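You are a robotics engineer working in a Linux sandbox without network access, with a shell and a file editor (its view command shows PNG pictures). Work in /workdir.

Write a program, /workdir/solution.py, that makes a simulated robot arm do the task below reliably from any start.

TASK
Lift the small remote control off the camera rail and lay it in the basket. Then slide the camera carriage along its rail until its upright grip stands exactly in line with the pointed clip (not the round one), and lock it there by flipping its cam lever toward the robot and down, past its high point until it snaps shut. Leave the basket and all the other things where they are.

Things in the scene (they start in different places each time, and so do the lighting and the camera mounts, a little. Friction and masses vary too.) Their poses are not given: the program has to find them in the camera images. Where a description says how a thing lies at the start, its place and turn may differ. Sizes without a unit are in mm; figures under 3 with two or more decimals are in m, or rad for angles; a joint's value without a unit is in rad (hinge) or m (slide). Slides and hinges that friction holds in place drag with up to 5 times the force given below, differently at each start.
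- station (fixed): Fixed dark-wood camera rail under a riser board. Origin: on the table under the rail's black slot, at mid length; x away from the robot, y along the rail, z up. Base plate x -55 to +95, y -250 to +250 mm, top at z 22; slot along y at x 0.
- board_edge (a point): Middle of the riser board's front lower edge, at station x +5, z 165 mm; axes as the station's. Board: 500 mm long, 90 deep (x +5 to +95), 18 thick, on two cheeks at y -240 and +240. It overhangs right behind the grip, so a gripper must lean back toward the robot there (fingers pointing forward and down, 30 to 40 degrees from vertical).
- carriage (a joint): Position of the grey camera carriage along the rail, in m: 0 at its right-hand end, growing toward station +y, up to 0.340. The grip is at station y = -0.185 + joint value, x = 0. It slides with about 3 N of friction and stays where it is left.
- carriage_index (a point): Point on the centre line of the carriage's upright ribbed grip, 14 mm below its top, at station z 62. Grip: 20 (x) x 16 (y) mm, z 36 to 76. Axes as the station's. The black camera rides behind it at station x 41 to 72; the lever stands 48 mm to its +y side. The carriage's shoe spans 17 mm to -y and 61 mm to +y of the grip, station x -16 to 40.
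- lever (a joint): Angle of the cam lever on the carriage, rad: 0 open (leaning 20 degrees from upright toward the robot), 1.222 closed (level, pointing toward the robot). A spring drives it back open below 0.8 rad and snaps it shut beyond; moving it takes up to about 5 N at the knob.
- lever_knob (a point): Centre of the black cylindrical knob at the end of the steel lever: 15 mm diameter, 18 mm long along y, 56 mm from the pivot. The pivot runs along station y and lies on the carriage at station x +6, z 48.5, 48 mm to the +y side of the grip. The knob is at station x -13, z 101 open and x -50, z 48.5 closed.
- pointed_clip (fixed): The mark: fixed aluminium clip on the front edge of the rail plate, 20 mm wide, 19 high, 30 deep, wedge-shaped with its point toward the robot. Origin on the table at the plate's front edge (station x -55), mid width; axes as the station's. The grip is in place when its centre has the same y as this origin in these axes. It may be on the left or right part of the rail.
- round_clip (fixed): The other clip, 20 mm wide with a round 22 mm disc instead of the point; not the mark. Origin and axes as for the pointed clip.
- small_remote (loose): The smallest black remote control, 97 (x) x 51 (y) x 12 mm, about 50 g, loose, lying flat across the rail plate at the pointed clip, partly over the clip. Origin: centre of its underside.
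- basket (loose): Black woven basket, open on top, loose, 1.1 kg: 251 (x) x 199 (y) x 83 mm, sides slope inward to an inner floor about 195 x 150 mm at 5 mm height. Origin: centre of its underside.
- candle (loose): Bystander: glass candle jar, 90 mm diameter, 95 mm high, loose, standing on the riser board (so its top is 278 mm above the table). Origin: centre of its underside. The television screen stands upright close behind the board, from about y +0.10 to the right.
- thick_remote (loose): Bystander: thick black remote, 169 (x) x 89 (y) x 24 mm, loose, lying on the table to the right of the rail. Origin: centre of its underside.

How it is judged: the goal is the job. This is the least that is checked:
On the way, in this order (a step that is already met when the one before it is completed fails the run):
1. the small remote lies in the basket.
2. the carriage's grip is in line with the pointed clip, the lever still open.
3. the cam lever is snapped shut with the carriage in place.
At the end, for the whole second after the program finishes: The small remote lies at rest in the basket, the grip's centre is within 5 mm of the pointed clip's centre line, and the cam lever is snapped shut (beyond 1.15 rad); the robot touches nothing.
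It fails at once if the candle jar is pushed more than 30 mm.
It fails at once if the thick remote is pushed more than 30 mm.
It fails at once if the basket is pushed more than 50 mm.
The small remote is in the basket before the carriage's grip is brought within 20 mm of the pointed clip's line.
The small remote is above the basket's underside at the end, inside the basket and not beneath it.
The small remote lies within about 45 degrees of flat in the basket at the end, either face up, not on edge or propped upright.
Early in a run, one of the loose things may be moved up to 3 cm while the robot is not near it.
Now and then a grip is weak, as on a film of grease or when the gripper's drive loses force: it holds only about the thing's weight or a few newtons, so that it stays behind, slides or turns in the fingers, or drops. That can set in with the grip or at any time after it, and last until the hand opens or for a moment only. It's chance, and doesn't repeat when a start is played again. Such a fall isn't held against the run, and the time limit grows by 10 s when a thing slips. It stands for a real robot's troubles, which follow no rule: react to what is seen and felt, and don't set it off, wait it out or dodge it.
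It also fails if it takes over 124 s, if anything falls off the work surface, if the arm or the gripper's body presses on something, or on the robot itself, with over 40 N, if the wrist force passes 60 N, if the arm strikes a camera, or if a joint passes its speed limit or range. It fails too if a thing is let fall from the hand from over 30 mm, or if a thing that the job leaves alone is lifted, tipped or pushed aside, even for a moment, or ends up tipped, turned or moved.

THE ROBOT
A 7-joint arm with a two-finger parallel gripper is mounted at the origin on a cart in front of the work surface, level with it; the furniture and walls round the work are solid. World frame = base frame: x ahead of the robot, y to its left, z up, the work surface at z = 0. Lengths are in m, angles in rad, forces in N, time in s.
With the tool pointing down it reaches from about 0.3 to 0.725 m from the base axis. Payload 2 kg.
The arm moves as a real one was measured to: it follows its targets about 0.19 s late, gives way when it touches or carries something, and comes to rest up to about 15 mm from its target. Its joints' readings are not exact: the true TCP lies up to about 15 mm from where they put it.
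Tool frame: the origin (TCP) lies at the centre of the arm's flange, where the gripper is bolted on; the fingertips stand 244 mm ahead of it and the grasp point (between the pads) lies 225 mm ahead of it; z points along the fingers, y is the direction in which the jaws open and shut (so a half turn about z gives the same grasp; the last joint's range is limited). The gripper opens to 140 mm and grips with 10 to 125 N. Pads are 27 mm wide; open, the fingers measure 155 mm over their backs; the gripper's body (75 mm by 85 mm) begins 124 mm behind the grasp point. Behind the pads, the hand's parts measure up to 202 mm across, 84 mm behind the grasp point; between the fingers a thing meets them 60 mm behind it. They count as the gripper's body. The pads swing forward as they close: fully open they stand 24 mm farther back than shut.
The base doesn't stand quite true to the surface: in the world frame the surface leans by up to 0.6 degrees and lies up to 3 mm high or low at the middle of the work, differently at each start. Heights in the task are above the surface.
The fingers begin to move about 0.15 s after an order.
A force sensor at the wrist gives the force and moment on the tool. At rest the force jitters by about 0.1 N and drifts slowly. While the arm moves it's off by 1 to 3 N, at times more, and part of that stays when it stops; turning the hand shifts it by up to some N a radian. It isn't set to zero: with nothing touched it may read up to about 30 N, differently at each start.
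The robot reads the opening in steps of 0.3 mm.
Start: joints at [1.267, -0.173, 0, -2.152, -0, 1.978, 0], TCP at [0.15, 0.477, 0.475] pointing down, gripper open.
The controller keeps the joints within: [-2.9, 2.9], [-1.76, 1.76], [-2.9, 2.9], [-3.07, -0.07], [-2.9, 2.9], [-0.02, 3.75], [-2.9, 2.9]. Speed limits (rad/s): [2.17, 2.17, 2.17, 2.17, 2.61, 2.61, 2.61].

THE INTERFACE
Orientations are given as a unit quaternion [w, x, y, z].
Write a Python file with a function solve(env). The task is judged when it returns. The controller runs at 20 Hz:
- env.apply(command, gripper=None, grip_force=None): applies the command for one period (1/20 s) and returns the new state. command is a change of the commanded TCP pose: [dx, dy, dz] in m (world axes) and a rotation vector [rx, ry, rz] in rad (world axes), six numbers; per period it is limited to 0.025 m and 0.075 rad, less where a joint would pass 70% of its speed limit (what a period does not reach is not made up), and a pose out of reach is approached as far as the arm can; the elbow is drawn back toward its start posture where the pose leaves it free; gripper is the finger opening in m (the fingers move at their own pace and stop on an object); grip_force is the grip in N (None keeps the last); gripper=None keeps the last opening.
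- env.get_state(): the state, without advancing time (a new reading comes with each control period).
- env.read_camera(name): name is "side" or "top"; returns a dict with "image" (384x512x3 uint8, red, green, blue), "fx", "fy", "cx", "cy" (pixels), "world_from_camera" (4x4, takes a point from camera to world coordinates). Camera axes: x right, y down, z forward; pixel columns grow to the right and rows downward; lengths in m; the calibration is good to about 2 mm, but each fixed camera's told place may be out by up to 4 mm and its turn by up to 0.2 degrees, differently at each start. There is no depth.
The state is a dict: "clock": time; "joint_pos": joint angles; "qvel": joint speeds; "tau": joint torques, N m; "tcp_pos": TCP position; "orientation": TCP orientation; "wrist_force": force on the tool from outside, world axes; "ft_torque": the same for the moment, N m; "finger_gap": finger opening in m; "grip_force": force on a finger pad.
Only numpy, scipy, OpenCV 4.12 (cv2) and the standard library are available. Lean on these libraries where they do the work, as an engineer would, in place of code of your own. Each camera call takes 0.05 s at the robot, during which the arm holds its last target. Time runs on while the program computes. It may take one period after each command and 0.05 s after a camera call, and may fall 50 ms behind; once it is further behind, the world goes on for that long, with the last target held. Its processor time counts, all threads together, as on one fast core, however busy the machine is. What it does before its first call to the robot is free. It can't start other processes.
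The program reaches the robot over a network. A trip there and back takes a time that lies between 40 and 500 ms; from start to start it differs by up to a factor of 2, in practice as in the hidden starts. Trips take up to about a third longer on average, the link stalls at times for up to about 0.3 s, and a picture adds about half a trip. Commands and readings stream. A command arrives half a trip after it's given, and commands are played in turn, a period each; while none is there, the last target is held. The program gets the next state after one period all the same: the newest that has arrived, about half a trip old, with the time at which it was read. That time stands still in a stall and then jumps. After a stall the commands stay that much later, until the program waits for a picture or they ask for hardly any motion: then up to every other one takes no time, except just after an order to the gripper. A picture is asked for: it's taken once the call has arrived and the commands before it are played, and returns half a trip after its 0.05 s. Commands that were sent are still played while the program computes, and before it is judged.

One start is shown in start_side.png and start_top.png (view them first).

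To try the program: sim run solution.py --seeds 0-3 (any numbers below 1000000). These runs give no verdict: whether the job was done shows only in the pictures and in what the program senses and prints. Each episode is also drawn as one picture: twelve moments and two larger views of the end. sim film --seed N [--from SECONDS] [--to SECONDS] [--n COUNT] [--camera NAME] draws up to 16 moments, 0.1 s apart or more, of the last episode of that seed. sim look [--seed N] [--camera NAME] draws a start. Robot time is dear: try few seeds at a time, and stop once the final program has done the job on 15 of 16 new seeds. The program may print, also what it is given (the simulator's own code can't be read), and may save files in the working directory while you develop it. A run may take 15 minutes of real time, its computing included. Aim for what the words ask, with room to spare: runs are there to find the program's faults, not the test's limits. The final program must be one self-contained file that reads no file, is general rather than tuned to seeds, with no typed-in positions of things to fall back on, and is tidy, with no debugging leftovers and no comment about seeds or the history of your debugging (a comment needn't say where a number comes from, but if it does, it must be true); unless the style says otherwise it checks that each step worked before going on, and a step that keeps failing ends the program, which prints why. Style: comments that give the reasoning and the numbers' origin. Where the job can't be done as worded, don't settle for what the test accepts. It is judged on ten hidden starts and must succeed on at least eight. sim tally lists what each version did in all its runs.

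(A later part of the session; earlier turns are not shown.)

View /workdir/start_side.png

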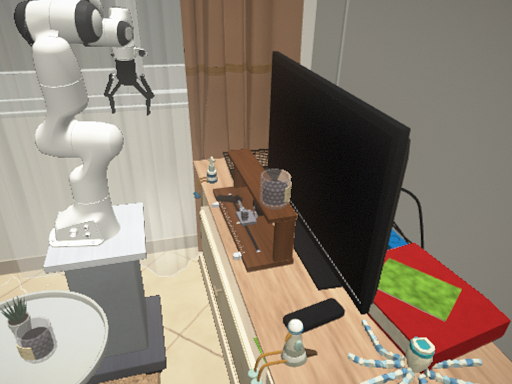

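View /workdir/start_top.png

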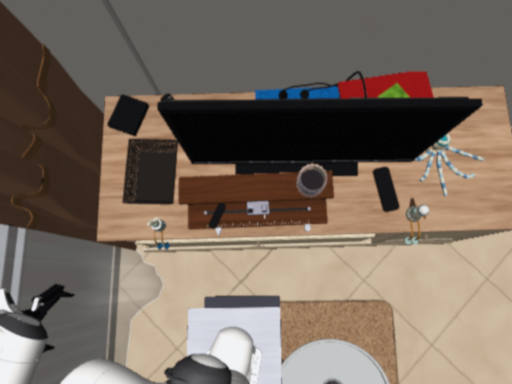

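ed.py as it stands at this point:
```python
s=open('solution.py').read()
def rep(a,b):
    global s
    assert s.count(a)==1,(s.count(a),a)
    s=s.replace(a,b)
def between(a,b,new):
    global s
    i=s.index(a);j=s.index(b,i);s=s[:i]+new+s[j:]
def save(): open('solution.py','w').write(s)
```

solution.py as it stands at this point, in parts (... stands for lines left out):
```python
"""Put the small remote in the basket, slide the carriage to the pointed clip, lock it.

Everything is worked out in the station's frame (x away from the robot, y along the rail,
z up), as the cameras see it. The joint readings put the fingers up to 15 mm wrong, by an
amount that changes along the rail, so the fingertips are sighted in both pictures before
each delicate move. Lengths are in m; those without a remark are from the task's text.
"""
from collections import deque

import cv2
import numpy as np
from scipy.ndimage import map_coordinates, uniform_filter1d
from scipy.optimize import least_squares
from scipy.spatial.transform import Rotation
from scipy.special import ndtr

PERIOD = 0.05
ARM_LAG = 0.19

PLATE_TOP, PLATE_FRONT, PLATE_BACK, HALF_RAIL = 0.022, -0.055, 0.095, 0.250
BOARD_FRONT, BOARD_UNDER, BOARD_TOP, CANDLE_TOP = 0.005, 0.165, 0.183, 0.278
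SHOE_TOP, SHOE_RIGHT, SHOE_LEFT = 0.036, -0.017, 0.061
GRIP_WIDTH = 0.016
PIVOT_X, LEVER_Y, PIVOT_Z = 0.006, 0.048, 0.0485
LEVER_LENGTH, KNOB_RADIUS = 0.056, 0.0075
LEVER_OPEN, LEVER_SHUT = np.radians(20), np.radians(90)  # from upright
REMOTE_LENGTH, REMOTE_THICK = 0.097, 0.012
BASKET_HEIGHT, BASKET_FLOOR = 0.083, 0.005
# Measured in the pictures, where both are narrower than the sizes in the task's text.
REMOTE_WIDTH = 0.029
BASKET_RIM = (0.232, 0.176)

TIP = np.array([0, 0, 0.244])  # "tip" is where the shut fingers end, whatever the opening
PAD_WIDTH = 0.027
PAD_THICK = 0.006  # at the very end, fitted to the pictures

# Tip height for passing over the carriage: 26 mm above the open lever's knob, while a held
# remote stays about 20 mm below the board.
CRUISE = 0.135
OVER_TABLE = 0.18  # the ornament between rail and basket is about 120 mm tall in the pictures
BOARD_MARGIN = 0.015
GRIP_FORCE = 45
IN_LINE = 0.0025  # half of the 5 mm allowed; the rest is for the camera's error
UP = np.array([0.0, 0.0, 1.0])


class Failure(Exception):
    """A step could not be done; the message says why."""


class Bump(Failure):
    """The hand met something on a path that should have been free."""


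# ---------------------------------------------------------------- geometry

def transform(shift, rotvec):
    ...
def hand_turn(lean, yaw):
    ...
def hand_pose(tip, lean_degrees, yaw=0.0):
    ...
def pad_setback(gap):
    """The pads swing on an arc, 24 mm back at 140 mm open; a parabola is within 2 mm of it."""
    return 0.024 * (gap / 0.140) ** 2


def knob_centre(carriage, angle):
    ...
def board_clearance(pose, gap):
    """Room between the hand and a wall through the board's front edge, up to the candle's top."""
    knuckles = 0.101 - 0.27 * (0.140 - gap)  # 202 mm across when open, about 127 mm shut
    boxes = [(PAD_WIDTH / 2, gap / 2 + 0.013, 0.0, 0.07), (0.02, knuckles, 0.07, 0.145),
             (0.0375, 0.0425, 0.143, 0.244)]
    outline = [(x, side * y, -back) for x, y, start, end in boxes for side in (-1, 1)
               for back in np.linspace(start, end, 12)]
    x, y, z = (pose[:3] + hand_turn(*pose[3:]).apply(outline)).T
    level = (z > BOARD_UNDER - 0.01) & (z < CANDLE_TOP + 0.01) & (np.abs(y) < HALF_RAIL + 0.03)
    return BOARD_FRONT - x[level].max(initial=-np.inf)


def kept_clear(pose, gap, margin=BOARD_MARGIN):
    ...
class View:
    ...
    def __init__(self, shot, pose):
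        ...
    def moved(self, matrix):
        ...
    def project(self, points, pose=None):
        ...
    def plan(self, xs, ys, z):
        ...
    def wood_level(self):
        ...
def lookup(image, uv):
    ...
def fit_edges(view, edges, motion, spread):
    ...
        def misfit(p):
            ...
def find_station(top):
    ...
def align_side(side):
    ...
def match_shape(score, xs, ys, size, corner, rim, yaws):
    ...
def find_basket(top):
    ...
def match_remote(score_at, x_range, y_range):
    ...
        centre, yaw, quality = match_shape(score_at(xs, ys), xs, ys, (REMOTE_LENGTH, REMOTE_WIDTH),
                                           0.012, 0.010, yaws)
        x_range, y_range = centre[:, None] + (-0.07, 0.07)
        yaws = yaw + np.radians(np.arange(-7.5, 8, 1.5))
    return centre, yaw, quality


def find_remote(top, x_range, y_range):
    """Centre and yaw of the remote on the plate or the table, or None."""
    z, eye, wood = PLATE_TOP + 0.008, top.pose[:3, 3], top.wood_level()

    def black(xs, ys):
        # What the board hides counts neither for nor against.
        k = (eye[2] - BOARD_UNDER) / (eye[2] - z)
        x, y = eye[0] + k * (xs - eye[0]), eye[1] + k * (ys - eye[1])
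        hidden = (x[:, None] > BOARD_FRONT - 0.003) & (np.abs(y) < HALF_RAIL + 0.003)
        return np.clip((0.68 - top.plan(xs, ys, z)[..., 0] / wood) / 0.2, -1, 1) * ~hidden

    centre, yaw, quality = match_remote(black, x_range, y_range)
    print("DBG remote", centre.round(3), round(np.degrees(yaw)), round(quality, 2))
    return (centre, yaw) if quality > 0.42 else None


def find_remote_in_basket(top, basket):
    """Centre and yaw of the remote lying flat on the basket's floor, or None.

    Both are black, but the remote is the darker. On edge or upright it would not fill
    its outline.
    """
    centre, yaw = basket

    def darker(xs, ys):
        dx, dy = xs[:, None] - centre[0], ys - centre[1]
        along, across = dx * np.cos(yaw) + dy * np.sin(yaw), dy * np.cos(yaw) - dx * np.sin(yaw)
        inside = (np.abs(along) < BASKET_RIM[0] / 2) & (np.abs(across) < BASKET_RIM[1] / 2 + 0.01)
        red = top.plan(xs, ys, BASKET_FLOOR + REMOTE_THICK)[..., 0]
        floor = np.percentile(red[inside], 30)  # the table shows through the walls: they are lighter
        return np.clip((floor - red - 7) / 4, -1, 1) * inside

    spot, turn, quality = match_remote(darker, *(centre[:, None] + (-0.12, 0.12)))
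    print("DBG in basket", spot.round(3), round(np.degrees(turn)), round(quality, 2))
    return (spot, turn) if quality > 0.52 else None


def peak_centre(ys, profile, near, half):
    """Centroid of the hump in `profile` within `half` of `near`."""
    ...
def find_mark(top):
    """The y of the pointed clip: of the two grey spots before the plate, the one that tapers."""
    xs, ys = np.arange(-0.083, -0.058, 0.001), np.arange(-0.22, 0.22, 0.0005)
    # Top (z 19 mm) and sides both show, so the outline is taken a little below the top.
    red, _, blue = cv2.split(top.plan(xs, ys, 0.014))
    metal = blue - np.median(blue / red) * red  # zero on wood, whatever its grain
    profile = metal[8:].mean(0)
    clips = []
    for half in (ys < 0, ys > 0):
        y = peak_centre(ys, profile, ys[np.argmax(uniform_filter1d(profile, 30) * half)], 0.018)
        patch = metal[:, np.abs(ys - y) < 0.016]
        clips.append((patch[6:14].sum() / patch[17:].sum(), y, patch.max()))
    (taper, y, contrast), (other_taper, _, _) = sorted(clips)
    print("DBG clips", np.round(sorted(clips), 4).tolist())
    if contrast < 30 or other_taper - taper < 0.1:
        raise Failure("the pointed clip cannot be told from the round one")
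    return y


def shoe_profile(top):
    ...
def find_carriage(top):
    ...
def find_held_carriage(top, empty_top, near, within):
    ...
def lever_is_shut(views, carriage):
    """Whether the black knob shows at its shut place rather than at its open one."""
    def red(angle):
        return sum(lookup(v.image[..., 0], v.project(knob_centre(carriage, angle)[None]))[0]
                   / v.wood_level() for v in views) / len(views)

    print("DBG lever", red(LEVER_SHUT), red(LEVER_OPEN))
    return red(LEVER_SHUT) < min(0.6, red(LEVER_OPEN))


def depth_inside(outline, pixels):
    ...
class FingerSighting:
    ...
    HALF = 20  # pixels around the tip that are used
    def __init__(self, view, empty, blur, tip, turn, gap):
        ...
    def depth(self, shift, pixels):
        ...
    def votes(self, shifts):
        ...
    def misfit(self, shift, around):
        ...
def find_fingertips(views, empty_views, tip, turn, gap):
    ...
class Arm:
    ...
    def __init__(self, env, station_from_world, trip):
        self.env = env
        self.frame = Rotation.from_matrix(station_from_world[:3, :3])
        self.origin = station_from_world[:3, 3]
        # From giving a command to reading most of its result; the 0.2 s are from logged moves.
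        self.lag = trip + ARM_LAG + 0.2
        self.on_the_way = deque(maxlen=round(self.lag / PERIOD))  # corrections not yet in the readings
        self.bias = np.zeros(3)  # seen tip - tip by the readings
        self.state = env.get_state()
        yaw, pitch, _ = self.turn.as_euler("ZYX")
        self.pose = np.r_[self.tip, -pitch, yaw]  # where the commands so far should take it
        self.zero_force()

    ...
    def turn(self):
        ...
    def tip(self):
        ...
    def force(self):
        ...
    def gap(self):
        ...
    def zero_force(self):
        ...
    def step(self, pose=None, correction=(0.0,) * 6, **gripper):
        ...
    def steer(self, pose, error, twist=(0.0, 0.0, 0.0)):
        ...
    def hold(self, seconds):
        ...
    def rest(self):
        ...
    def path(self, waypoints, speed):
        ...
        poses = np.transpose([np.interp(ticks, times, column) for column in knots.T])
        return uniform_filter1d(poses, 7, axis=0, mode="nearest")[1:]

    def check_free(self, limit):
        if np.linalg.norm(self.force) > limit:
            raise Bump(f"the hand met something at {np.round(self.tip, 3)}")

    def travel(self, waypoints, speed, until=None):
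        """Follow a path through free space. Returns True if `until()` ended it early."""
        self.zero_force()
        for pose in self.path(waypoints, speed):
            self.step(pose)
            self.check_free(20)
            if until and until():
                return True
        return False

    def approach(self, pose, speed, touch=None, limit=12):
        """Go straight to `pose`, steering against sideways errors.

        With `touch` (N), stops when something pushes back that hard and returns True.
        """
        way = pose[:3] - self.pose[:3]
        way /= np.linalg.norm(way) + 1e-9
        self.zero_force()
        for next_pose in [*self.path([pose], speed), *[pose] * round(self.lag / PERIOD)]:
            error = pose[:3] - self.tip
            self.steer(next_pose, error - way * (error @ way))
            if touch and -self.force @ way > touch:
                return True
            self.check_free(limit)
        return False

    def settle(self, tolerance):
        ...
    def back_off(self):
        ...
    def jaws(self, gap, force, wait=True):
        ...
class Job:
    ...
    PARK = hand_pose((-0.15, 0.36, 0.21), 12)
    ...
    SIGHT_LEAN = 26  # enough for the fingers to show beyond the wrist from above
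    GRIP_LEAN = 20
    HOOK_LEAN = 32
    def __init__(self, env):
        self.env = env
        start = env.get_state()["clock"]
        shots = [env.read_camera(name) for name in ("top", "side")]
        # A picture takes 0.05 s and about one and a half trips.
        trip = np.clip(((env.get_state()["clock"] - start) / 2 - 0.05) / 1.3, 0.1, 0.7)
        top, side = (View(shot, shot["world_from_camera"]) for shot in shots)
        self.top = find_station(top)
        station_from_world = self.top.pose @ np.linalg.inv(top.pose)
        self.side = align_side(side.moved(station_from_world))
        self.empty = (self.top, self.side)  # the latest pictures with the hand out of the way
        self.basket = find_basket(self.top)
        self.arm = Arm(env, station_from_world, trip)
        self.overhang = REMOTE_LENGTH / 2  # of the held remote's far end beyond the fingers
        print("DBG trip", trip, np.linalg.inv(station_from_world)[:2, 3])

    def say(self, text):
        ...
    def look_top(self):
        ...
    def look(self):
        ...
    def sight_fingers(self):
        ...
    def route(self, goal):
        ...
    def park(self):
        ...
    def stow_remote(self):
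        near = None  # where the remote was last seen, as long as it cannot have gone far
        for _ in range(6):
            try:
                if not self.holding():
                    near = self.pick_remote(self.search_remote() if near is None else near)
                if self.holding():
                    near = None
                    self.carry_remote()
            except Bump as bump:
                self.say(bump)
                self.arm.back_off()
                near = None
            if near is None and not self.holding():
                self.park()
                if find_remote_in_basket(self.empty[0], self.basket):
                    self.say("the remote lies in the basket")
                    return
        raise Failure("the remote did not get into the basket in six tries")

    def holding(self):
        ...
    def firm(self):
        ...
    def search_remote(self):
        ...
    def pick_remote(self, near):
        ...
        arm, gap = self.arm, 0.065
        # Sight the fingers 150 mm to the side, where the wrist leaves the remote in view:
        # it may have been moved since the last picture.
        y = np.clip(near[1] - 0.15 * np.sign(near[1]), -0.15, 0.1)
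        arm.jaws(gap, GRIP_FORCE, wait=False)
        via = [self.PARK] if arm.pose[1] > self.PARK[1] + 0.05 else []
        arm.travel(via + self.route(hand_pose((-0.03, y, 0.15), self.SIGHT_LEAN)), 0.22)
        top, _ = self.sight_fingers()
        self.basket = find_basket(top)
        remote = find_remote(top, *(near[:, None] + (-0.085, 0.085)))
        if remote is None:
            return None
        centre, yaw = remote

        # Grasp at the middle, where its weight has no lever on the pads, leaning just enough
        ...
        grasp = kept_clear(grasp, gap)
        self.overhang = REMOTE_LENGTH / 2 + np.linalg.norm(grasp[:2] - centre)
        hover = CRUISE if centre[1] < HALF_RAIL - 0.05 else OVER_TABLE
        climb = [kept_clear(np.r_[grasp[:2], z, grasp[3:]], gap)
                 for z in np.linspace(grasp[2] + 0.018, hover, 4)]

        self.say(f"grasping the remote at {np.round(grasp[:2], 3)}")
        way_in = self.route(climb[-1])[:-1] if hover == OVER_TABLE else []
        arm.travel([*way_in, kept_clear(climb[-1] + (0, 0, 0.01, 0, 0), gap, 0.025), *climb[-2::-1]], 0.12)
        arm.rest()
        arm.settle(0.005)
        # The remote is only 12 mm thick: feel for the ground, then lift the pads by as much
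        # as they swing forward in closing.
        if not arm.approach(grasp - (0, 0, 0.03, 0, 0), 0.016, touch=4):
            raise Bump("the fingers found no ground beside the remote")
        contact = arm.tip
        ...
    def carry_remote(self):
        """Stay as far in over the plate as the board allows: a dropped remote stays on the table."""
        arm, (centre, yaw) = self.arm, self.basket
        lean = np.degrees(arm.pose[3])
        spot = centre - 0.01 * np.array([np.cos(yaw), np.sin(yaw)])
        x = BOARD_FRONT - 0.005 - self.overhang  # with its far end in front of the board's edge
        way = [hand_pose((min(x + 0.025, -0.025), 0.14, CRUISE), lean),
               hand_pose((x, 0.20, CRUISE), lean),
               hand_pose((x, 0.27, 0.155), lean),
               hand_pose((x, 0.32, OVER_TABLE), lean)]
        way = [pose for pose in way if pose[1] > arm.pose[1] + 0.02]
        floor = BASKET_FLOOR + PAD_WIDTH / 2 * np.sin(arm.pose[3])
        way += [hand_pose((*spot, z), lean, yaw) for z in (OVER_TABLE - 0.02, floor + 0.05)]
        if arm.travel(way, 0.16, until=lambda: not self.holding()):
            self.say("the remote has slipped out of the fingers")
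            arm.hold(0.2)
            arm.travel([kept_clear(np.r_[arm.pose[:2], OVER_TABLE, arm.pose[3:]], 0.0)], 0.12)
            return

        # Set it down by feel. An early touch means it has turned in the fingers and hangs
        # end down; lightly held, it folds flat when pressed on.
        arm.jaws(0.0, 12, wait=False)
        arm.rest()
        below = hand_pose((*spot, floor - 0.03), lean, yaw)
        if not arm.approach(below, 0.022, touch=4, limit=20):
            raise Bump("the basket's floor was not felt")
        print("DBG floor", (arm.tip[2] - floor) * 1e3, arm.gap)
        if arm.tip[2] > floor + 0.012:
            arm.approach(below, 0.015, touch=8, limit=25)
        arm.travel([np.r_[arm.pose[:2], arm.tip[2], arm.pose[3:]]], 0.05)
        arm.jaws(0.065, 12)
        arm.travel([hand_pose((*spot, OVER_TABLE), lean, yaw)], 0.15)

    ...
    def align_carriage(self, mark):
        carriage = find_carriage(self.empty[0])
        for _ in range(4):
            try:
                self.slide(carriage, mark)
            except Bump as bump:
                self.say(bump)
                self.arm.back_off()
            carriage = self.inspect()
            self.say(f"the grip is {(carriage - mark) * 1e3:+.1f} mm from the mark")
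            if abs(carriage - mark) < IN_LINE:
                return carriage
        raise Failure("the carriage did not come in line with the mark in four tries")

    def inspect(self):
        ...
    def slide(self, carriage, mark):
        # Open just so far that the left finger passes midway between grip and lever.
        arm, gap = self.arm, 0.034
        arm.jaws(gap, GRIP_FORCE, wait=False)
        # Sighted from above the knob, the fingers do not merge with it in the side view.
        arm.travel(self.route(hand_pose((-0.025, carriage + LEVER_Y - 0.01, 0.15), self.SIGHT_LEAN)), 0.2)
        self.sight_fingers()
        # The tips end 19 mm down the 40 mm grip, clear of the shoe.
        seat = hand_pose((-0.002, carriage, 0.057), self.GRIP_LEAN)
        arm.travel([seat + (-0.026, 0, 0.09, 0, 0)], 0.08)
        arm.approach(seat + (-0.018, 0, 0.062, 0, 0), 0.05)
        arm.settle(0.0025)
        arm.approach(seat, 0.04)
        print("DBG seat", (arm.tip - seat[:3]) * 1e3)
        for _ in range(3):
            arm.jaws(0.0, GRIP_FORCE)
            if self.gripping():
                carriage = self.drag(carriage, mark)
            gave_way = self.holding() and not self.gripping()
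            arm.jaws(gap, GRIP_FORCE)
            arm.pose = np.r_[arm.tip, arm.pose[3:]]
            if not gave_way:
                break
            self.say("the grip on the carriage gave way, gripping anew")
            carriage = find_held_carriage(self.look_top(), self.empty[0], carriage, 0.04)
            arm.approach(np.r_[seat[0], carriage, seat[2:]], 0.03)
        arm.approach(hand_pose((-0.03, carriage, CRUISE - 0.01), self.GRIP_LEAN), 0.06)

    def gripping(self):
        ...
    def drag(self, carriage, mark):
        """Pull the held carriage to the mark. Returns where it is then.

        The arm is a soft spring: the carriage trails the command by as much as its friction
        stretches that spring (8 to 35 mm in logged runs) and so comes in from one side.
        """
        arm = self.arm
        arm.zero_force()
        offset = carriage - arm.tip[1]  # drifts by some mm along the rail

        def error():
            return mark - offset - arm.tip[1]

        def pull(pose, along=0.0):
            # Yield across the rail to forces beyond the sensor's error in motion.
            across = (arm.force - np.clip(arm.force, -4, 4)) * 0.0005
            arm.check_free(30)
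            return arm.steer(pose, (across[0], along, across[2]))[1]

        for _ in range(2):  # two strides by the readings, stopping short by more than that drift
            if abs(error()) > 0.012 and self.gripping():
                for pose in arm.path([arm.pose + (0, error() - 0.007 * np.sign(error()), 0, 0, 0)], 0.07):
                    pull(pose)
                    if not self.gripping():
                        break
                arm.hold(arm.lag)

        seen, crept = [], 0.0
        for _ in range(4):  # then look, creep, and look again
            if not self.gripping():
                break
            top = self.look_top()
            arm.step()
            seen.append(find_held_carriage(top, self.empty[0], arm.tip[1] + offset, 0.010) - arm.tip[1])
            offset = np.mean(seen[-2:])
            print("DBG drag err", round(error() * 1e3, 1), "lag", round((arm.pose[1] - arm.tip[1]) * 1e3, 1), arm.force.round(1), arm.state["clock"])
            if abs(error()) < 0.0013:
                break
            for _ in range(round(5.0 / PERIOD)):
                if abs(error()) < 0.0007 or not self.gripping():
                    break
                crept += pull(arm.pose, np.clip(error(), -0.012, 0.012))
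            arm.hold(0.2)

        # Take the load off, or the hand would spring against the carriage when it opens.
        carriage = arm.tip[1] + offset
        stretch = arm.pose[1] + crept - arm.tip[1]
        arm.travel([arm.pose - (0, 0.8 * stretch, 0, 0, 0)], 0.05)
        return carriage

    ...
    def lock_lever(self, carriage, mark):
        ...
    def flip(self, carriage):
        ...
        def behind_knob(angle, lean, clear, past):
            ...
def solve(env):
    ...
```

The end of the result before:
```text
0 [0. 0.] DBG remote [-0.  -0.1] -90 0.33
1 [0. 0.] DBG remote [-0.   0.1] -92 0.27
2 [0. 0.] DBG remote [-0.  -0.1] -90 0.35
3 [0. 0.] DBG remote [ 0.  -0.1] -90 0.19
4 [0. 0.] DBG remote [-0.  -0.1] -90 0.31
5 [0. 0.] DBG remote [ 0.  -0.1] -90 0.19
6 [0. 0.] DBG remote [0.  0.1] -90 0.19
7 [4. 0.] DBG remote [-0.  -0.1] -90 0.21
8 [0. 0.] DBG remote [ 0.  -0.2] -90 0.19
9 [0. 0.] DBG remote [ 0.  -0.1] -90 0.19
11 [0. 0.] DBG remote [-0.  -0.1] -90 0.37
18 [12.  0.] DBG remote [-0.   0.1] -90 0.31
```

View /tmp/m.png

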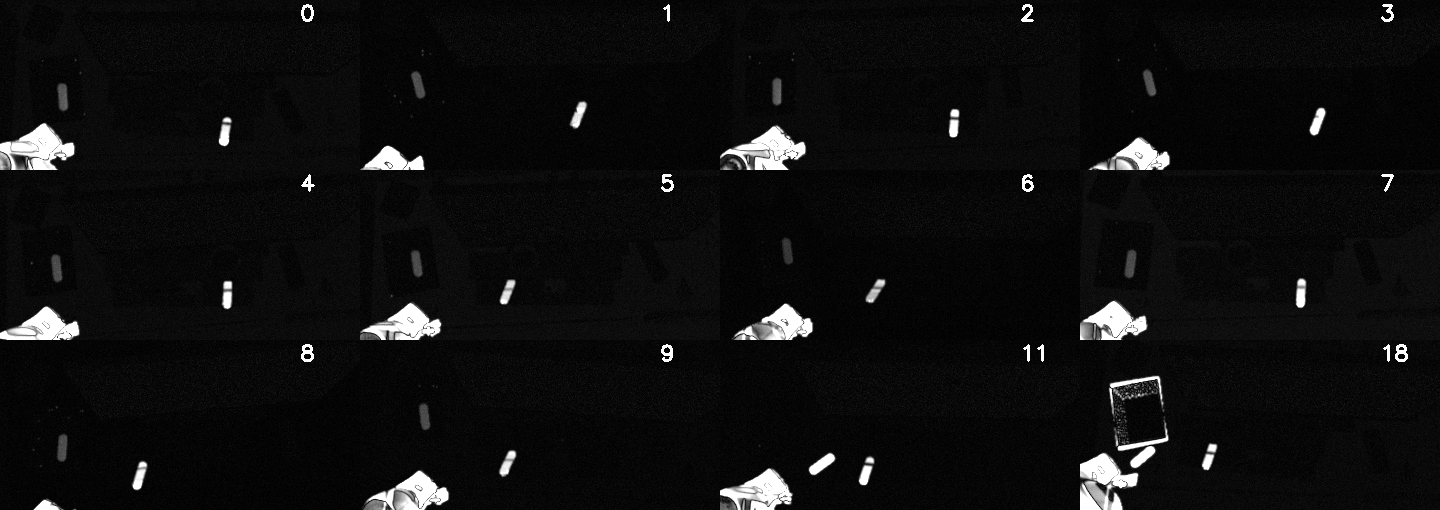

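```bash
cd /workdir; cp solution.py dbg_solution.py; python3 - <<'E'
import ed,re
from ed import *
ed.s=re.sub(r'\n *print\("DBG.*','',ed.s)
rep('''each delicate move. Lengths are in m; those without a remark are from the task's text.''','''each delicate move. Lengths are in m, forces in N.''')
rep("PERIOD = 0.05\nARM_LAG = 0.19\n\nPLATE_TOP, PLATE_FRONT, PLATE_BACK, HALF_RAIL = 0.022, -0.055, 0.095, 0.250","# From the task's description.\nPERIOD = 0.05\nARM_LAG = 0.19\nPLATE_TOP, PLATE_FRONT, HALF_RAIL = 0.022, -0.055, 0.250")
between("# Measured in the pictures, where","class Failure",'''TIP = np.array([0, 0, 0.244])  # "tip" is where the shut fingers end, whatever the opening
PAD_WIDTH = 0.027

# Measured in the pictures; remote and basket are narrower there than in the description.
REMOTE_WIDTH = 0.029
BASKET_RIM = (0.232, 0.176)
PAD_THICK = 0.006  # at the very end of a finger

# Tip height for passing over the carriage: 26 mm above the open lever's knob, while a held
# remote stays about 20 mm below the board.
CRUISE = 0.135
OVER_TABLE = 0.18  # the ornament between rail and basket is about 120 mm tall in the pictures
BOARD_MARGIN = 0.015  # twice what joint friction puts the moving hand off its path
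GRIP_FORCE = 45  # three times the carriage's greatest drag
IN_LINE = 0.0025  # half of the 5 mm allowed; the rest is for the camera's error


''')
rep("24 mm back at 140 mm open; a parabola is within 2 mm of it.","24 mm back at 140 mm open; taken as a parabola.")
rep("# 202 mm across when open, about 127 mm shut","# 202 mm across when open; the slope is an estimate\n    # Fingers, links and body: half sizes in the tool's x and y, and their span behind the tip.")
rep('''def find_remote(top, x_range, y_range):
    """Centre and yaw of the remote on the plate or the table, or None."""''','''def find_remote(top, x_range, y_range):
    """Centre and yaw of the remote on the plate or the table, or None.

    In full view it matches to 0.7 or more. On the rail the board may hide part of it and
    only the slot (under 0.4) competes; on the table the basket's corners reach 0.5.
    """''')
rep('''    return (centre, yaw) if quality > 0.42 else None''','''    return (centre, yaw) if quality > (0.42 if abs(centre[1]) < HALF_RAIL else 0.58) else None''')
rep('''def find_remote_in_basket(top, basket):
    """Centre and yaw of the remote lying flat on the basket's floor, or None.

    Both are black, but the remote is the darker. On edge or upright it would not fill
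    its outline.
    """''','''def remote_in_basket(top, basket):
    """Whether the remote's full outline shows in the basket, as it does when it lies flat.

    Both are black, but the remote is darker than the floor by some 15 to 20 grey levels.
    It matches to about 0.8, an empty basket to 0.3 at most.
    """''')
rep('''    spot, turn, quality = match_remote(darker, *(centre[:, None] + (-0.12, 0.12)))
    return (spot, turn) if quality > 0.52 else None''','''    return match_remote(darker, *(centre[:, None] + (-0.12, 0.12)))[2] > 0.5''')
rep("if find_remote_in_basket(","if remote_in_basket(")
rep('''    (taper, y, contrast), (other_taper, _, _) = sorted(clips)
''','''    # Outer over inner width measures about 0.6 for the wedge and 0.95 for the disc.
    (taper, y, contrast), (other_taper, _, _) = sorted(clips)
''')
rep('''    """Whether the black knob shows at its shut place rather than at its open one."""''','''    """Whether the black knob (0.4 of the wood's red) shows at its shut place, not its open one."""''')
rep("the 0.2 s are from logged moves.","the last 0.2 s are measured.")
rep("(8 to 35 mm in logged runs)","(about 2.5 mm per N, measured)")
rep("# A picture takes 0.05 s and about one and a half trips.","# A picture takes 0.05 s and about 1.5 trips; dividing by less errs on the patient side.")
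# bumps end the remote's retries early; the basket is looked at just before the carry
rep('''        near = None  # where the remote was last seen, as long as it cannot have gone far
''','''        near = None  # where the remote was last seen, as long as it cannot have gone far
        bumps = 0
''')
rep('''                self.arm.back_off()
                near = None
''','''                self.arm.back_off()
                near, bumps = None, bumps + 1
                if bumps == 2:
                    raise Failure("something is in the way of moving the remote") from bump
''')
rep('''        top, _ = self.sight_fingers()
        self.basket = find_basket(top)
''','''        top, _ = self.sight_fingers()
''')
rep('''        arm, (centre, yaw) = self.arm, self.basket
''','''        self.basket = find_basket(self.look_top())  # it, too, may have been moved
        arm, (centre, yaw) = self.arm, self.basket
''')
rep('''        way_in = self.route(climb[-1])[:-1] if hover == OVER_TABLE else []
        arm.travel([*way_in, kept_clear(climb[-1] + (0, 0, 0.01, 0, 0), gap, 0.025), *climb[-2::-1]], 0.12)
''','''        if hover == CRUISE:
            arm.travel([kept_clear(climb[-1] + (0, 0, 0.01, 0, 0), gap, 0.025), *climb[-2::-1]], 0.12)
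        else:  # dropped beside the rail, perhaps next to the ornament or the basket: go gently
            arm.travel(self.route(climb[-1]), 0.15)
            arm.travel(climb[-2::-1], 0.04, limit=6)
''')
rep("def travel(self, waypoints, speed, until=None):","def travel(self, waypoints, speed, until=None, limit=20):")
rep("            self.check_free(20)","            self.check_free(limit)")
rep('''        def pull(pose, along=0.0):''','''        def going():  # its drag is 15 N at most
            return self.gripping() and np.linalg.norm(arm.force) < 25

        def pull(pose, along=0.0):''')
rep("            arm.check_free(30)\n","")
i=ed.s.index("        for _ in range(2):  # two strides");j=ed.s.index("# Take the load off")
ed.s=ed.s[:i]+ed.s[i:j].replace("self.gripping()","going()")+ed.s[j:]
save()
E
python3 -m pyflakes solution.py 2>/dev/null; awk 'length>110' solution.py; grep -n "UP\b\|DBG" solution.py; sed -n '/^# -* moving/,$p' solution.py
```

```text
# ---------------------------------------------------------------- moving

class Arm:
    """Moves the fingertips through poses (x, y, z, lean, yaw) in the station's frame."""

    def __init__(self, env, station_from_world, trip):
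        self.env = env
        self.frame = Rotation.from_matrix(station_from_world[:3, :3])
        self.origin = station_from_world[:3, 3]
        # From giving a command to reading most of its result; the last 0.2 s are measured.
        self.lag = trip + ARM_LAG + 0.2
        self.on_the_way = deque(maxlen=round(self.lag / PERIOD))  # corrections not yet in the readings
        self.bias = np.zeros(3)  # seen tip - tip by the readings
        self.state = env.get_state()
        yaw, pitch, _ = self.turn.as_euler("ZYX")
        self.pose = np.r_[self.tip, -pitch, yaw]  # where the commands so far should take it
        self.zero_force()

    @property
    def turn(self):
        return self.frame * Rotation.from_quat(self.state["orientation"], scalar_first=True)

    @property
    def tip(self):
        return self.frame.apply(self.state["tcp_pos"]) + self.origin + self.turn.apply(TIP) + self.bias

    @property
    def force(self):
        return self.frame.apply(self.state["wrist_force"] - self.force_zero)

    @property
    def gap(self):
        return self.state["finger_gap"]

    def zero_force(self):
        self.force_zero = np.array(self.state["wrist_force"])

    def step(self, pose=None, correction=(0.0,) * 6, **gripper):
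        """One period: on to `pose`, plus a shift and a twist that make up for the arm's errors."""
        pose = self.pose if pose is None else pose
        old, new = hand_turn(*self.pose[3:]), Rotation.from_rotvec(correction[3:]) * hand_turn(*pose[3:])
        shift = pose[:3] - self.pose[:3] + correction[:3] - new.apply(TIP) + old.apply(TIP)
        command = self.frame.inv().apply([shift, (new * old.inv()).as_rotvec()])
        self.state = self.env.apply(command.ravel(), **gripper)
        self.on_the_way.append(correction)
        self.pose = pose

    def steer(self, pose, error, twist=(0.0, 0.0, 0.0)):
        """A step that works off an error, less what is already on its way, so as not to overshoot."""
        correction = 0.2 * (np.r_[error, twist] - np.sum(self.on_the_way, 0))
        self.step(pose, correction)
        return correction

    def hold(self, seconds):
        for _ in range(round(seconds / PERIOD)):
            self.step()

    def rest(self):
        """Wait until the last command has been played and the hand stands still."""
        self.hold(self.lag - 0.15)
        for _ in range(10):
            tip, clock = self.tip, self.state["clock"]
            self.hold(0.15)
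            if self.state["clock"] > clock and np.linalg.norm(self.tip - tip) < 0.0006:
                break

    def path(self, waypoints, speed):
        """One pose per period through the waypoints, with the corners and ends rounded off."""
        knots = np.vstack([self.pose, *waypoints])
        legs = np.diff(knots, axis=0)
        times = np.maximum(np.linalg.norm(legs[:, :3], axis=1) / speed,
                           np.linalg.norm(legs[:, 3:], axis=1) / 0.5)  # rad/s
        times = np.r_[0, np.cumsum(times + 1e-6)]
        ticks = np.arange(-0.2, times[-1] + 0.25, PERIOD)
        poses = np.transpose([np.interp(ticks, times, column) for column in knots.T])
        return uniform_filter1d(poses, 7, axis=0, mode="nearest")[1:]

    def check_free(self, limit):
        if np.linalg.norm(self.force) > limit:
            raise Bump(f"the hand met something at {np.round(self.tip, 3)}")

    def travel(self, waypoints, speed, until=None, limit=20):
        """Follow a path through free space. Returns True if `until()` ended it early."""
        self.zero_force()
        for pose in self.path(waypoints, speed):
            self.step(pose)
            self.check_free(limit)
            if until and until():
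                return True
        return False

    def approach(self, pose, speed, touch=None, limit=12):
        """Go straight to `pose`, steering against sideways errors.

        With `touch` (N), stops when something pushes back that hard and returns True.
        """
        way = pose[:3] - self.pose[:3]
        way /= np.linalg.norm(way) + 1e-9
        self.zero_force()
        for next_pose in [*self.path([pose], speed), *[pose] * round(self.lag / PERIOD)]:
            error = pose[:3] - self.tip
            self.steer(next_pose, error - way * (error @ way))
            if touch and -self.force @ way > touch:
                return True
            self.check_free(limit)
        return False

    def settle(self, tolerance):
        """Work off what is left between the hand and its pose; joint friction leaves some mm."""
        self.zero_force()
        for _ in range(round(2.5 / PERIOD)):
            error = self.pose[:3] - self.tip
            twist = (hand_turn(*self.pose[3:]) * self.turn.inv()).as_rotvec()
            askew = np.linalg.norm(twist) > 0.035  # more than friction explains
            if np.linalg.norm(error) < tolerance and not askew:
                break
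            self.steer(self.pose, error, twist * askew)
            self.check_free(15)

    def back_off(self):
        """Leave whatever was met the way the fingers point, after the commands on their way."""
        self.hold(self.lag)
        away = self.tip - 0.03 * self.turn.apply((0, 0, 1))
        for pose in self.path([np.r_[away, self.pose[3:]]], 0.06):
            self.step(pose)
        self.rest()

    def jaws(self, gap, force, wait=True):
        """Order an opening. Waiting, it is approached gently, so as not to knock anything."""
        if not wait:
            self.step(gripper=gap, grip_force=force)
            return
        for order in np.linspace(self.gap, gap, 2 + int(abs(gap - self.gap) / 0.004))[1:]:
            self.step(gripper=order, grip_force=force)
        self.hold(self.lag)


# ---------------------------------------------------------------- the job

class Job:
    # In front of the table, left of the rail: from here the arm hides neither rail nor basket.
    PARK = hand_pose((-0.15, 0.36, 0.21), 12)
    # The lean is kept as small as the board allows. From about 25 degrees on, low over the
    # plate, the wrist is stretched straight and the elbow is near its limit.
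    SIGHT_LEAN = 26  # enough for the fingers to show beyond the wrist from above
    GRIP_LEAN = 20
    HOOK_LEAN = 32

    def __init__(self, env):
        self.env = env
        start = env.get_state()["clock"]
        shots = [env.read_camera(name) for name in ("top", "side")]
        # A picture takes 0.05 s and about 1.5 trips; dividing by less errs on the patient side.
        trip = np.clip(((env.get_state()["clock"] - start) / 2 - 0.05) / 1.3, 0.1, 0.7)
        top, side = (View(shot, shot["world_from_camera"]) for shot in shots)
        self.top = find_station(top)
        station_from_world = self.top.pose @ np.linalg.inv(top.pose)
        self.side = align_side(side.moved(station_from_world))
        self.empty = (self.top, self.side)  # the latest pictures with the hand out of the way
        self.basket = find_basket(self.top)
        self.arm = Arm(env, station_from_world, trip)
        self.overhang = REMOTE_LENGTH / 2  # of the held remote's far end beyond the fingers

    def say(self, text):
        print(f"{self.arm.state['clock']:5.1f} s  {text}")

    def look_top(self):
        return View(self.env.read_camera("top"), self.top.pose)

    def look(self):
        return self.look_top(), View(self.env.read_camera("side"), self.side.pose)

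    def sight_fingers(self):
        """Correct the arm's readings by the cameras. Returns the pictures."""
        arm = self.arm
        arm.rest()
        views = self.look()
        arm.step()
        shift = find_fingertips(views, self.empty, arm.tip - arm.bias, arm.turn, arm.gap) - arm.bias
        arm.bias = arm.bias + shift
        arm.pose = np.r_[arm.tip, arm.pose[3:]]
        return views

    def route(self, goal):
        """Waypoints to a hovering pose, keeping in front of the board and above the knob."""
        ends = (self.arm.pose[1], goal[1])
        if abs(ends[0] - ends[1]) < 0.02 or min(ends) > HALF_RAIL + 0.05:
            return [goal]
        return [hand_pose((-0.06, y, np.interp(y, (0.15, 0.3), (0.15, 0.18))), 18)
                for y in np.clip(ends, -0.3, 0.33)] + [goal]

    def park(self):
        """Get the arm out of the way and take fresh pictures."""
        self.arm.travel(self.route(self.PARK), 0.2)
        self.arm.hold(ARM_LAG)
        self.empty = self.look()
        self.basket = find_basket(self.empty[0])

    # ------------------------------------------------------------ the remote

    def stow_remote(self):
        near = None  # where the remote was last seen, as long as it cannot have gone far
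        bumps = 0
        for _ in range(6):
            try:
                if not self.holding():
                    near = self.pick_remote(self.search_remote() if near is None else near)
                if self.holding():
                    near = None
                    self.carry_remote()
            except Bump as bump:
                self.say(bump)
                self.arm.back_off()
                near, bumps = None, bumps + 1
                if bumps == 2:
                    raise Failure("something is in the way of moving the remote") from bump
            if near is None and not self.holding():
                self.park()
                if remote_in_basket(self.empty[0], self.basket):
                    self.say("the remote lies in the basket")
                    return
        raise Failure("the remote did not get into the basket in six tries")

    def holding(self):
        """The jaws were ordered shut and something keeps them apart."""
        return REMOTE_THICK / 2 < self.arm.gap < 0.055

    def firm(self):
        return self.holding() and self.arm.state["grip_force"] > GRIP_FORCE / 3

    def search_remote(self):
        remote = find_remote(self.empty[0], (-0.13, 0.15), (-0.28, self.basket[0][1]))
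        if remote is None:
            raise Failure("the remote lies neither flat in the basket nor anywhere in sight")
        return remote[0]

    def pick_remote(self, near):
        """Try to lift the remote. Returns where it lay, or None if it was not about `near`."""
        arm, gap = self.arm, 0.065
        # Sight the fingers 150 mm to the side, where the wrist leaves the remote in view:
        # it may have been moved since the last picture.
        y = np.clip(near[1] - 0.15 * np.sign(near[1]), -0.15, 0.1)
        arm.jaws(gap, GRIP_FORCE, wait=False)
        via = [self.PARK] if arm.pose[1] > self.PARK[1] + 0.05 else []
        arm.travel(via + self.route(hand_pose((-0.03, y, 0.15), self.SIGHT_LEAN)), 0.22)
        top, _ = self.sight_fingers()
        remote = find_remote(top, *(near[:, None] + (-0.085, 0.085)))
        if remote is None:
            return None
        centre, yaw = remote

        # Grasp at the middle, where its weight has no lever on the pads, leaning just enough
        # to clear the board. Beyond 45 degrees of yaw the closing jaws turn the remote.
        on_plate = centre[0] > PLATE_FRONT - 0.01 and abs(centre[1]) < HALF_RAIL + 0.02
        ground = PLATE_TOP if on_plate else 0.0
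        yaw = np.clip(yaw, -np.pi / 4, np.pi / 4)
        for lean in range(16, 23, 2):
            grasp = hand_pose((*centre, ground + PAD_WIDTH / 2 * np.sin(np.radians(lean))), lean, yaw)
            if board_clearance(grasp, gap) > BOARD_MARGIN:
                break
        grasp = kept_clear(grasp, gap)
        self.overhang = REMOTE_LENGTH / 2 + np.linalg.norm(grasp[:2] - centre)
        hover = CRUISE if centre[1] < HALF_RAIL - 0.05 else OVER_TABLE
        climb = [kept_clear(np.r_[grasp[:2], z, grasp[3:]], gap)
                 for z in np.linspace(grasp[2] + 0.018, hover, 4)]

        self.say(f"grasping the remote at {np.round(grasp[:2], 3)}")
        if hover == CRUISE:
            arm.travel([kept_clear(climb[-1] + (0, 0, 0.01, 0, 0), gap, 0.025), *climb[-2::-1]], 0.12)
        else:  # dropped beside the rail, perhaps next to the ornament or the basket: go gently
            arm.travel(self.route(climb[-1]), 0.15)
            arm.travel(climb[-2::-1], 0.04, limit=6)
        arm.rest()
        arm.settle(0.005)
        # The remote is only 12 mm thick: feel for the ground, then lift the pads by as much
        # as they swing forward in closing.
        if not arm.approach(grasp - (0, 0, 0.03, 0, 0), 0.016, touch=4):
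            raise Bump("the fingers found no ground beside the remote")
        contact = arm.tip
        seat = np.r_[arm.pose[:2], contact[2] + pad_setback(gap) - 0.003, grasp[3:]]
        arm.travel([seat], 0.04)

        for _ in range(3):
            arm.jaws(0.0, GRIP_FORCE)
            if not self.holding():
                self.say("the jaws shut on nothing")
                break
            if self.firm():
                if not arm.travel(climb, 0.08, until=lambda: not self.firm()):
                    return centre
                self.say("the grip gave way in lifting")
                arm.travel([pose for pose in climb[::-1] if pose[2] < arm.pose[2]] + [climb[0]], 0.1)
                if self.holding():
                    arm.approach(seat, 0.025, touch=4)
                break
            self.say("the grip is weak, gripping anew")
            arm.jaws(gap, GRIP_FORCE)
        arm.jaws(gap, GRIP_FORCE)
        arm.travel(climb, 0.12)
        return centre

    def carry_remote(self):
        """Stay as far in over the plate as the board allows: a dropped remote stays on the table."""
        self.basket = find_basket(self.look_top())  # it, too, may have been moved
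        arm, (centre, yaw) = self.arm, self.basket
        lean = np.degrees(arm.pose[3])
        spot = centre - 0.01 * np.array([np.cos(yaw), np.sin(yaw)])
        x = BOARD_FRONT - 0.005 - self.overhang  # with its far end in front of the board's edge
        way = [hand_pose((min(x + 0.025, -0.025), 0.14, CRUISE), lean),
               hand_pose((x, 0.20, CRUISE), lean),
               hand_pose((x, 0.27, 0.155), lean),
               hand_pose((x, 0.32, OVER_TABLE), lean)]
        way = [pose for pose in way if pose[1] > arm.pose[1] + 0.02]
        floor = BASKET_FLOOR + PAD_WIDTH / 2 * np.sin(arm.pose[3])
        way += [hand_pose((*spot, z), lean, yaw) for z in (OVER_TABLE - 0.02, floor + 0.05)]
        if arm.travel(way, 0.16, until=lambda: not self.holding()):
            self.say("the remote has slipped out of the fingers")
            arm.hold(0.2)
            arm.travel([kept_clear(np.r_[arm.pose[:2], OVER_TABLE, arm.pose[3:]], 0.0)], 0.12)
            return

        # Set it down by feel. An early touch means it has turned in the fingers and hangs
        # end down; lightly held, it folds flat when pressed on.
        arm.jaws(0.0, 12, wait=False)
        arm.rest()
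        below = hand_pose((*spot, floor - 0.03), lean, yaw)
        if not arm.approach(below, 0.022, touch=4, limit=20):
            raise Bump("the basket's floor was not felt")
        if arm.tip[2] > floor + 0.012:
            arm.approach(below, 0.015, touch=8, limit=25)
        arm.travel([np.r_[arm.pose[:2], arm.tip[2], arm.pose[3:]]], 0.05)
        arm.jaws(0.065, 12)
        arm.travel([hand_pose((*spot, OVER_TABLE), lean, yaw)], 0.15)

    # ------------------------------------------------------------ the carriage

    def align_carriage(self, mark):
        carriage = find_carriage(self.empty[0])
        for _ in range(4):
            try:
                self.slide(carriage, mark)
            except Bump as bump:
                self.say(bump)
                self.arm.back_off()
            carriage = self.inspect()
            self.say(f"the grip is {(carriage - mark) * 1e3:+.1f} mm from the mark")
            if abs(carriage - mark) < IN_LINE:
                return carriage
        raise Failure("the carriage did not come in line with the mark in four tries")

    def inspect(self):
        """Step aside to the left, behind the carriage for the side camera, and measure it."""
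        arm = self.arm
        arm.travel([hand_pose((-0.04, arm.pose[1], CRUISE + 0.01), 20),
                    hand_pose((-0.075, arm.pose[1] + 0.19, 0.17), 18)], 0.18)
        arm.hold(ARM_LAG)
        self.empty = self.look()
        return find_carriage(self.empty[0])

    def slide(self, carriage, mark):
        # Open just so far that the left finger passes midway between grip and lever.
        arm, gap = self.arm, 0.034
        arm.jaws(gap, GRIP_FORCE, wait=False)
        # Sighted from above the knob, the fingers do not merge with it in the side view.
        arm.travel(self.route(hand_pose((-0.025, carriage + LEVER_Y - 0.01, 0.15), self.SIGHT_LEAN)), 0.2)
        self.sight_fingers()
        # The tips end 19 mm down the 40 mm grip, clear of the shoe.
        seat = hand_pose((-0.002, carriage, 0.057), self.GRIP_LEAN)
        arm.travel([seat + (-0.026, 0, 0.09, 0, 0)], 0.08)
        arm.approach(seat + (-0.018, 0, 0.062, 0, 0), 0.05)
        arm.settle(0.0025)
        arm.approach(seat, 0.04)
        for _ in range(3):
            arm.jaws(0.0, GRIP_FORCE)
            if self.gripping():
                carriage = self.drag(carriage, mark)
            gave_way = self.holding() and not self.gripping()
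            arm.jaws(gap, GRIP_FORCE)
            arm.pose = np.r_[arm.tip, arm.pose[3:]]
            if not gave_way:
                break
            self.say("the grip on the carriage gave way, gripping anew")
            carriage = find_held_carriage(self.look_top(), self.empty[0], carriage, 0.04)
            arm.approach(np.r_[seat[0], carriage, seat[2:]], 0.03)
        arm.approach(hand_pose((-0.03, carriage, CRUISE - 0.01), self.GRIP_LEAN), 0.06)

    def gripping(self):
        return self.firm() and abs(self.arm.gap - GRIP_WIDTH) < 0.006

    def drag(self, carriage, mark):
        """Pull the held carriage to the mark. Returns where it is then.

        The arm is a soft spring: the carriage trails the command by as much as its friction
        stretches that spring (about 2.5 mm per N, measured) and so comes in from one side.
        """
        arm = self.arm
        arm.zero_force()
        offset = carriage - arm.tip[1]  # drifts by some mm along the rail

        def error():
            return mark - offset - arm.tip[1]

        def going():  # its drag is 15 N at most
            return self.gripping() and np.linalg.norm(arm.force) < 25

        def pull(pose, along=0.0):
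            # Yield across the rail to forces beyond the sensor's error in motion.
            across = (arm.force - np.clip(arm.force, -4, 4)) * 0.0005
            return arm.steer(pose, (across[0], along, across[2]))[1]

        for _ in range(2):  # two strides by the readings, stopping short by more than that drift
            if abs(error()) > 0.012 and going():
                for pose in arm.path([arm.pose + (0, error() - 0.007 * np.sign(error()), 0, 0, 0)], 0.07):
                    pull(pose)
                    if not going():
                        break
                arm.hold(arm.lag)

        seen, crept = [], 0.0
        for _ in range(4):  # then look, creep, and look again
            if not going():
                break
            top = self.look_top()
            arm.step()
            seen.append(find_held_carriage(top, self.empty[0], arm.tip[1] + offset, 0.010) - arm.tip[1])
            offset = np.mean(seen[-2:])
            if abs(error()) < 0.0013:
                break
            for _ in range(round(5.0 / PERIOD)):
                if abs(error()) < 0.0007 or not going():
                    break
                crept += pull(arm.pose, np.clip(error(), -0.012, 0.012))
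            arm.hold(0.2)

        # Take the load off, or the hand would spring against the carriage when it opens.
        carriage = arm.tip[1] + offset
        stretch = arm.pose[1] + crept - arm.tip[1]
        arm.travel([arm.pose - (0, 0.8 * stretch, 0, 0, 0)], 0.05)
        return carriage

    # ------------------------------------------------------------ the lever

    def lock_lever(self, carriage, mark):
        for _ in range(3):
            try:
                self.flip(carriage)
            except Bump as bump:
                self.say(bump)
                self.arm.back_off()
            carriage = self.inspect()
            shut = lever_is_shut(self.empty, carriage)
            self.say(f"the lever is {'shut' if shut else 'open'}, "
                     f"the grip {(carriage - mark) * 1e3:+.1f} mm from the mark")
            if shut and abs(carriage - mark) > 0.005:
                raise Failure("the carriage moved off the mark while being locked")
            if shut:
                return
            if abs(carriage - mark) > IN_LINE:
                carriage = self.align_carriage(mark)
        raise Failure("the lever did not snap shut in three tries")

    def flip(self, carriage):
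        """Reach behind the knob with shut fingers and draw it down along its arc."""
        arm = self.arm

        def behind_knob(angle, lean, clear, past):
            t = np.radians(lean)
            ahead, down = np.array([np.cos(t), 0, np.sin(t)]), np.array([np.sin(t), 0, -np.cos(t)])
            tip = knob_centre(carriage, angle) + (KNOB_RADIUS + clear + PAD_WIDTH / 2) * ahead
            return hand_pose(tip + past * down, lean)

        # Knob and board leave the fingers 15 mm of play; 7 of it go to the knob's side.
        # The run-up takes the slack out of the joints before the fingers get between them.
        run_up, ready, hooked = (behind_knob(LEVER_OPEN, self.HOOK_LEAN, 0.007, past)
                                 for past in (-0.040, -0.014, 0.011))
        arm.jaws(0.034, GRIP_FORCE, wait=False)
        arm.travel(self.route(run_up - (0.016, 0, 0, 0, 0)), 0.18)
        self.sight_fingers()
        arm.jaws(0.0, GRIP_FORCE, wait=False)
        arm.travel([run_up], 0.06)
        arm.approach(ready, 0.04)
        arm.settle(0.002)
        arm.approach(hooked, 0.025)

        # The high point is 66 degrees from upright. The arm gives way by up to 20 mm, so it
        # is steered on until the fingers themselves have come to 80.
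        arm.zero_force()
        arc = [behind_knob(np.radians(angle), lean, 0, 0.010)
               for angle, lean in zip(np.linspace(20, 80, 8), np.linspace(self.HOOK_LEAN, 22, 8))]
        for pose in [*arm.path(arc, 0.035), *[arc[-1]] * round(arm.lag / PERIOD)]:
            arm.steer(pose, (0, pose[1] - arm.tip[1], 0))
            arm.check_free(25)
        for _ in range(round(3.0 / PERIOD)):
            if arm.tip[2] < arm.pose[2] + 0.005 or np.linalg.norm(arm.force) > 15:
                break
            arm.steer(arm.pose, 0.5 * (arm.pose[:3] - arm.tip))
        arm.travel([arm.pose + (-0.01, 0, 0.06, 0, 0)], 0.1)


def solve(env):
    try:
        job = Job(env)
        job.stow_remote()
        mark = find_mark(job.empty[0])  # only now: the remote lay over it
        carriage = job.align_carriage(mark)
        job.lock_lever(carriage, mark)
        job.say("done")
    except Failure as failure:
        print(f"Stopped: {failure}")
```

```bash
cd /workdir; python3 - <<'E'
from ed import *
rep('''        shift = find_fingertips(views, self.empty, arm.tip - arm.bias, arm.turn, arm.gap) - arm.bias
        arm.bias = arm.bias + shift
''','''        arm.bias = find_fingertips(views, self.empty, arm.tip - arm.bias, arm.turn, arm.gap)
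''')
between("        for _ in range(3):\n            arm.jaws(0.0, GRIP_FORCE)\n            if not self.holding():","    def carry_remote",'''        self.lift_remote(seat, climb, gap)
        return centre

    def lift_remote(self, seat, climb, gap):
        """Shut the jaws and climb. Ends at the top, either holding the remote or open."""
        arm = self.arm
        for _ in range(3):
            arm.jaws(0.0, GRIP_FORCE)
            if not self.holding():
                self.say("the jaws shut on nothing")
                break
            if self.firm():
                if not arm.travel(climb, 0.08, until=lambda: not self.firm()):
                    return
                self.say("the grip gave way in lifting")
                # If it is still between the pads, put it back rather than let it fall.
                down = [pose for pose in climb[:0:-1] if pose[2] < arm.pose[2]] + [climb[0]]
                if not arm.travel(down, 0.1, until=lambda: not self.holding()):
                    arm.approach(seat, 0.025, touch=4)
                break
            self.say("the grip is weak, gripping anew")
            arm.jaws(gap, GRIP_FORCE)
        arm.jaws(gap, GRIP_FORCE)
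        arm.travel([pose for pose in climb if pose[2] > arm.pose[2]], 0.12)

''')
rep('''        arm.travel([seat], 0.04)

        self.lift''','''        arm.travel([seat], 0.04)
        self.lift''')
rep('''"""Stay as far in over the plate as the board allows: a dropped remote stays on the table."""''','''"""Carry it into the basket, as far from the table's edge as the board allows, lest it drop."""''')
rep('''        # Grasp at the middle, where its weight has no lever on the pads, leaning just enough
        # to clear the board. Beyond 45 degrees of yaw the closing jaws turn the remote.
''','''        # Grasp at the middle, where its weight has no lever on the pads, leaning just enough
        # to clear the board. The hand yaws by 45 degrees at most; the jaws turn the remote the rest.
''')
rep('''        arm, gap = self.arm, 0.065
''','''        arm, gap = self.arm, 0.065  # 18 mm to spare on either side of the remote
''')
rep("(0.15, 0.3), (0.15, 0.18))","(0.15, 0.3), (0.15, OVER_TABLE))")
rep('''        def behind_knob(angle, lean, clear, past):
''','''        def behind_knob(angle, lean, clear, past):
            """The fingers' near face `clear` of the knob, their end `past` its centre."""
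''')
save()
E
sim run solution.py --seeds 100-107
```

```text
seed 100: ran (97.52 s, 0.07 s of it while the program computed)
  peaks (forces smoothed over 0.04 s; joint_speed as a share of its limit): {'wrist_N': 14.86, 'joint_speed': 0.3}
  printed:
      8.7 s  grasping the remote at [-0.015  0.134]
     17.6 s  the grip gave way in lifting
     25.8 s  grasping the remote at [-0.019  0.132]
     50.2 s  the remote lies in the basket
     78.0 s  the grip is +0.3 mm from the mark
     94.9 s  the lever is shut, the grip +0.3 mm from the mark
     94.9 s  done
seed 101: ran (79.5 s, 0.07 s of it while the program computed)
  peaks (forces smoothed over 0.04 s; joint_speed as a share of its limit): {'wrist_N': 14.41, 'joint_speed': 0.37}
  printed:
      8.1 s  grasping the remote at [-0.026 -0.168]
     35.5 s  the remote lies in the basket
     61.5 s  the grip is +1.9 mm from the mark
     77.2 s  the lever is shut, the grip +1.9 mm from the mark
     77.2 s  done
seed 102: ran (78.76 s, 0.07 s of it while the program computed)
  peaks (forces smoothed over 0.04 s; joint_speed as a share of its limit): {'wrist_N': 12.44, 'joint_speed': 0.31}
  printed:
      8.3 s  grasping the remote at [-0.017 -0.165]
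     35.0 s  the remote lies in the basket
     60.8 s  the grip is -0.1 mm from the mark
     76.4 s  the lever is shut, the grip +0.0 mm from the mark
     76.4 s  done
seed 103: ran (79.08 s, 0.07 s of it while the program computed)
  peaks (forces smoothed over 0.04 s; joint_speed as a share of its limit): {'wrist_N': 25.85, 'joint_speed': 0.5}
  printed:
      8.6 s  grasping the remote at [-0.017  0.115]
     33.8 s  the remote lies in the basket
     60.8 s  the grip is -1.6 mm from the mark
     76.6 s  the lever is shut, the grip -1.6 mm from the mark
     76.6 s  done
seed 104: ran (80.48 s, 0.06 s of it while the program computed)
  peaks (forces smoothed over 0.04 s; joint_speed as a share of its limit): {'wrist_N': 14.79, 'joint_speed': 0.3}
  printed:
      8.5 s  grasping the remote at [-0.013  0.132]
     17.2 s  the grip is weak, gripping anew
     35.1 s  the remote lies in the basket
     61.8 s  the grip is -0.2 mm from the mark
     78.1 s  the lever is shut, the grip -0.3 mm from the mark
     78.1 s  done
seed 105: ran (98.57 s, 0.05 s of it while the program computed)
  peaks (forces smoothed over 0.04 s; joint_speed as a share of its limit): {'wrist_N': 13.8, 'joint_speed': 0.29}
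  printed:
      8.3 s  grasping the remote at [-0.022 -0.175]
     17.9 s  the grip gave way in lifting
     26.8 s  grasping the remote at [-0.026 -0.171]
     53.0 s  the remote lies in the basket
     80.2 s  the grip is +0.2 mm from the mark
     96.1 s  the lever is shut, the grip +0.2 mm from the mark
     96.1 s  done
seed 106: ran (78.89 s, 0.05 s of it while the program computed)
  peaks (forces smoothed over 0.04 s; joint_speed as a share of its limit): {'wrist_N': 16.43, 'joint_speed': 0.33}
  printed:
      8.6 s  grasping the remote at [-0.024  0.115]
     32.6 s  the remote lies in the basket
     60.3 s  the grip is -1.2 mm from the mark
     76.5 s  the lever is shut, the grip -1.1 mm from the mark
     76.5 s  done
seed 107: ran (83.46 s, 0.07 s of it while the program computed)
  peaks (forces smoothed over 0.04 s; joint_speed as a share of its limit): {'wrist_N': 11.31, 'joint_speed': 0.31}
  printed:
      8.8 s  grasping the remote at [-0.025 -0.152]
     36.6 s  the remote lies in the basket
     64.8 s  the grip is +0.3 mm from the mark
     80.8 s  the lever is shut, the grip +0.2 mm from the mark
     80.8 s  done
seed 100 drawn, picture: /workdir/pics/film_46_100.png
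seed 101 drawn, picture: /workdir/pics/film_46_101.png
seed 102 drawn, picture: /workdir/pics/film_46_102.png
seed 103 drawn, picture: /workdir/pics/film_46_103.png
seed 104 drawn, picture: /workdir/pics/film_46_104.png
seed 105 drawn, picture: /workdir/pics/film_46_105.png
seed 106 drawn, picture: /workdir/pics/film_46_106.png
seed 107 drawn, picture: /workdir/pics/film_46_107.png
8 run
```

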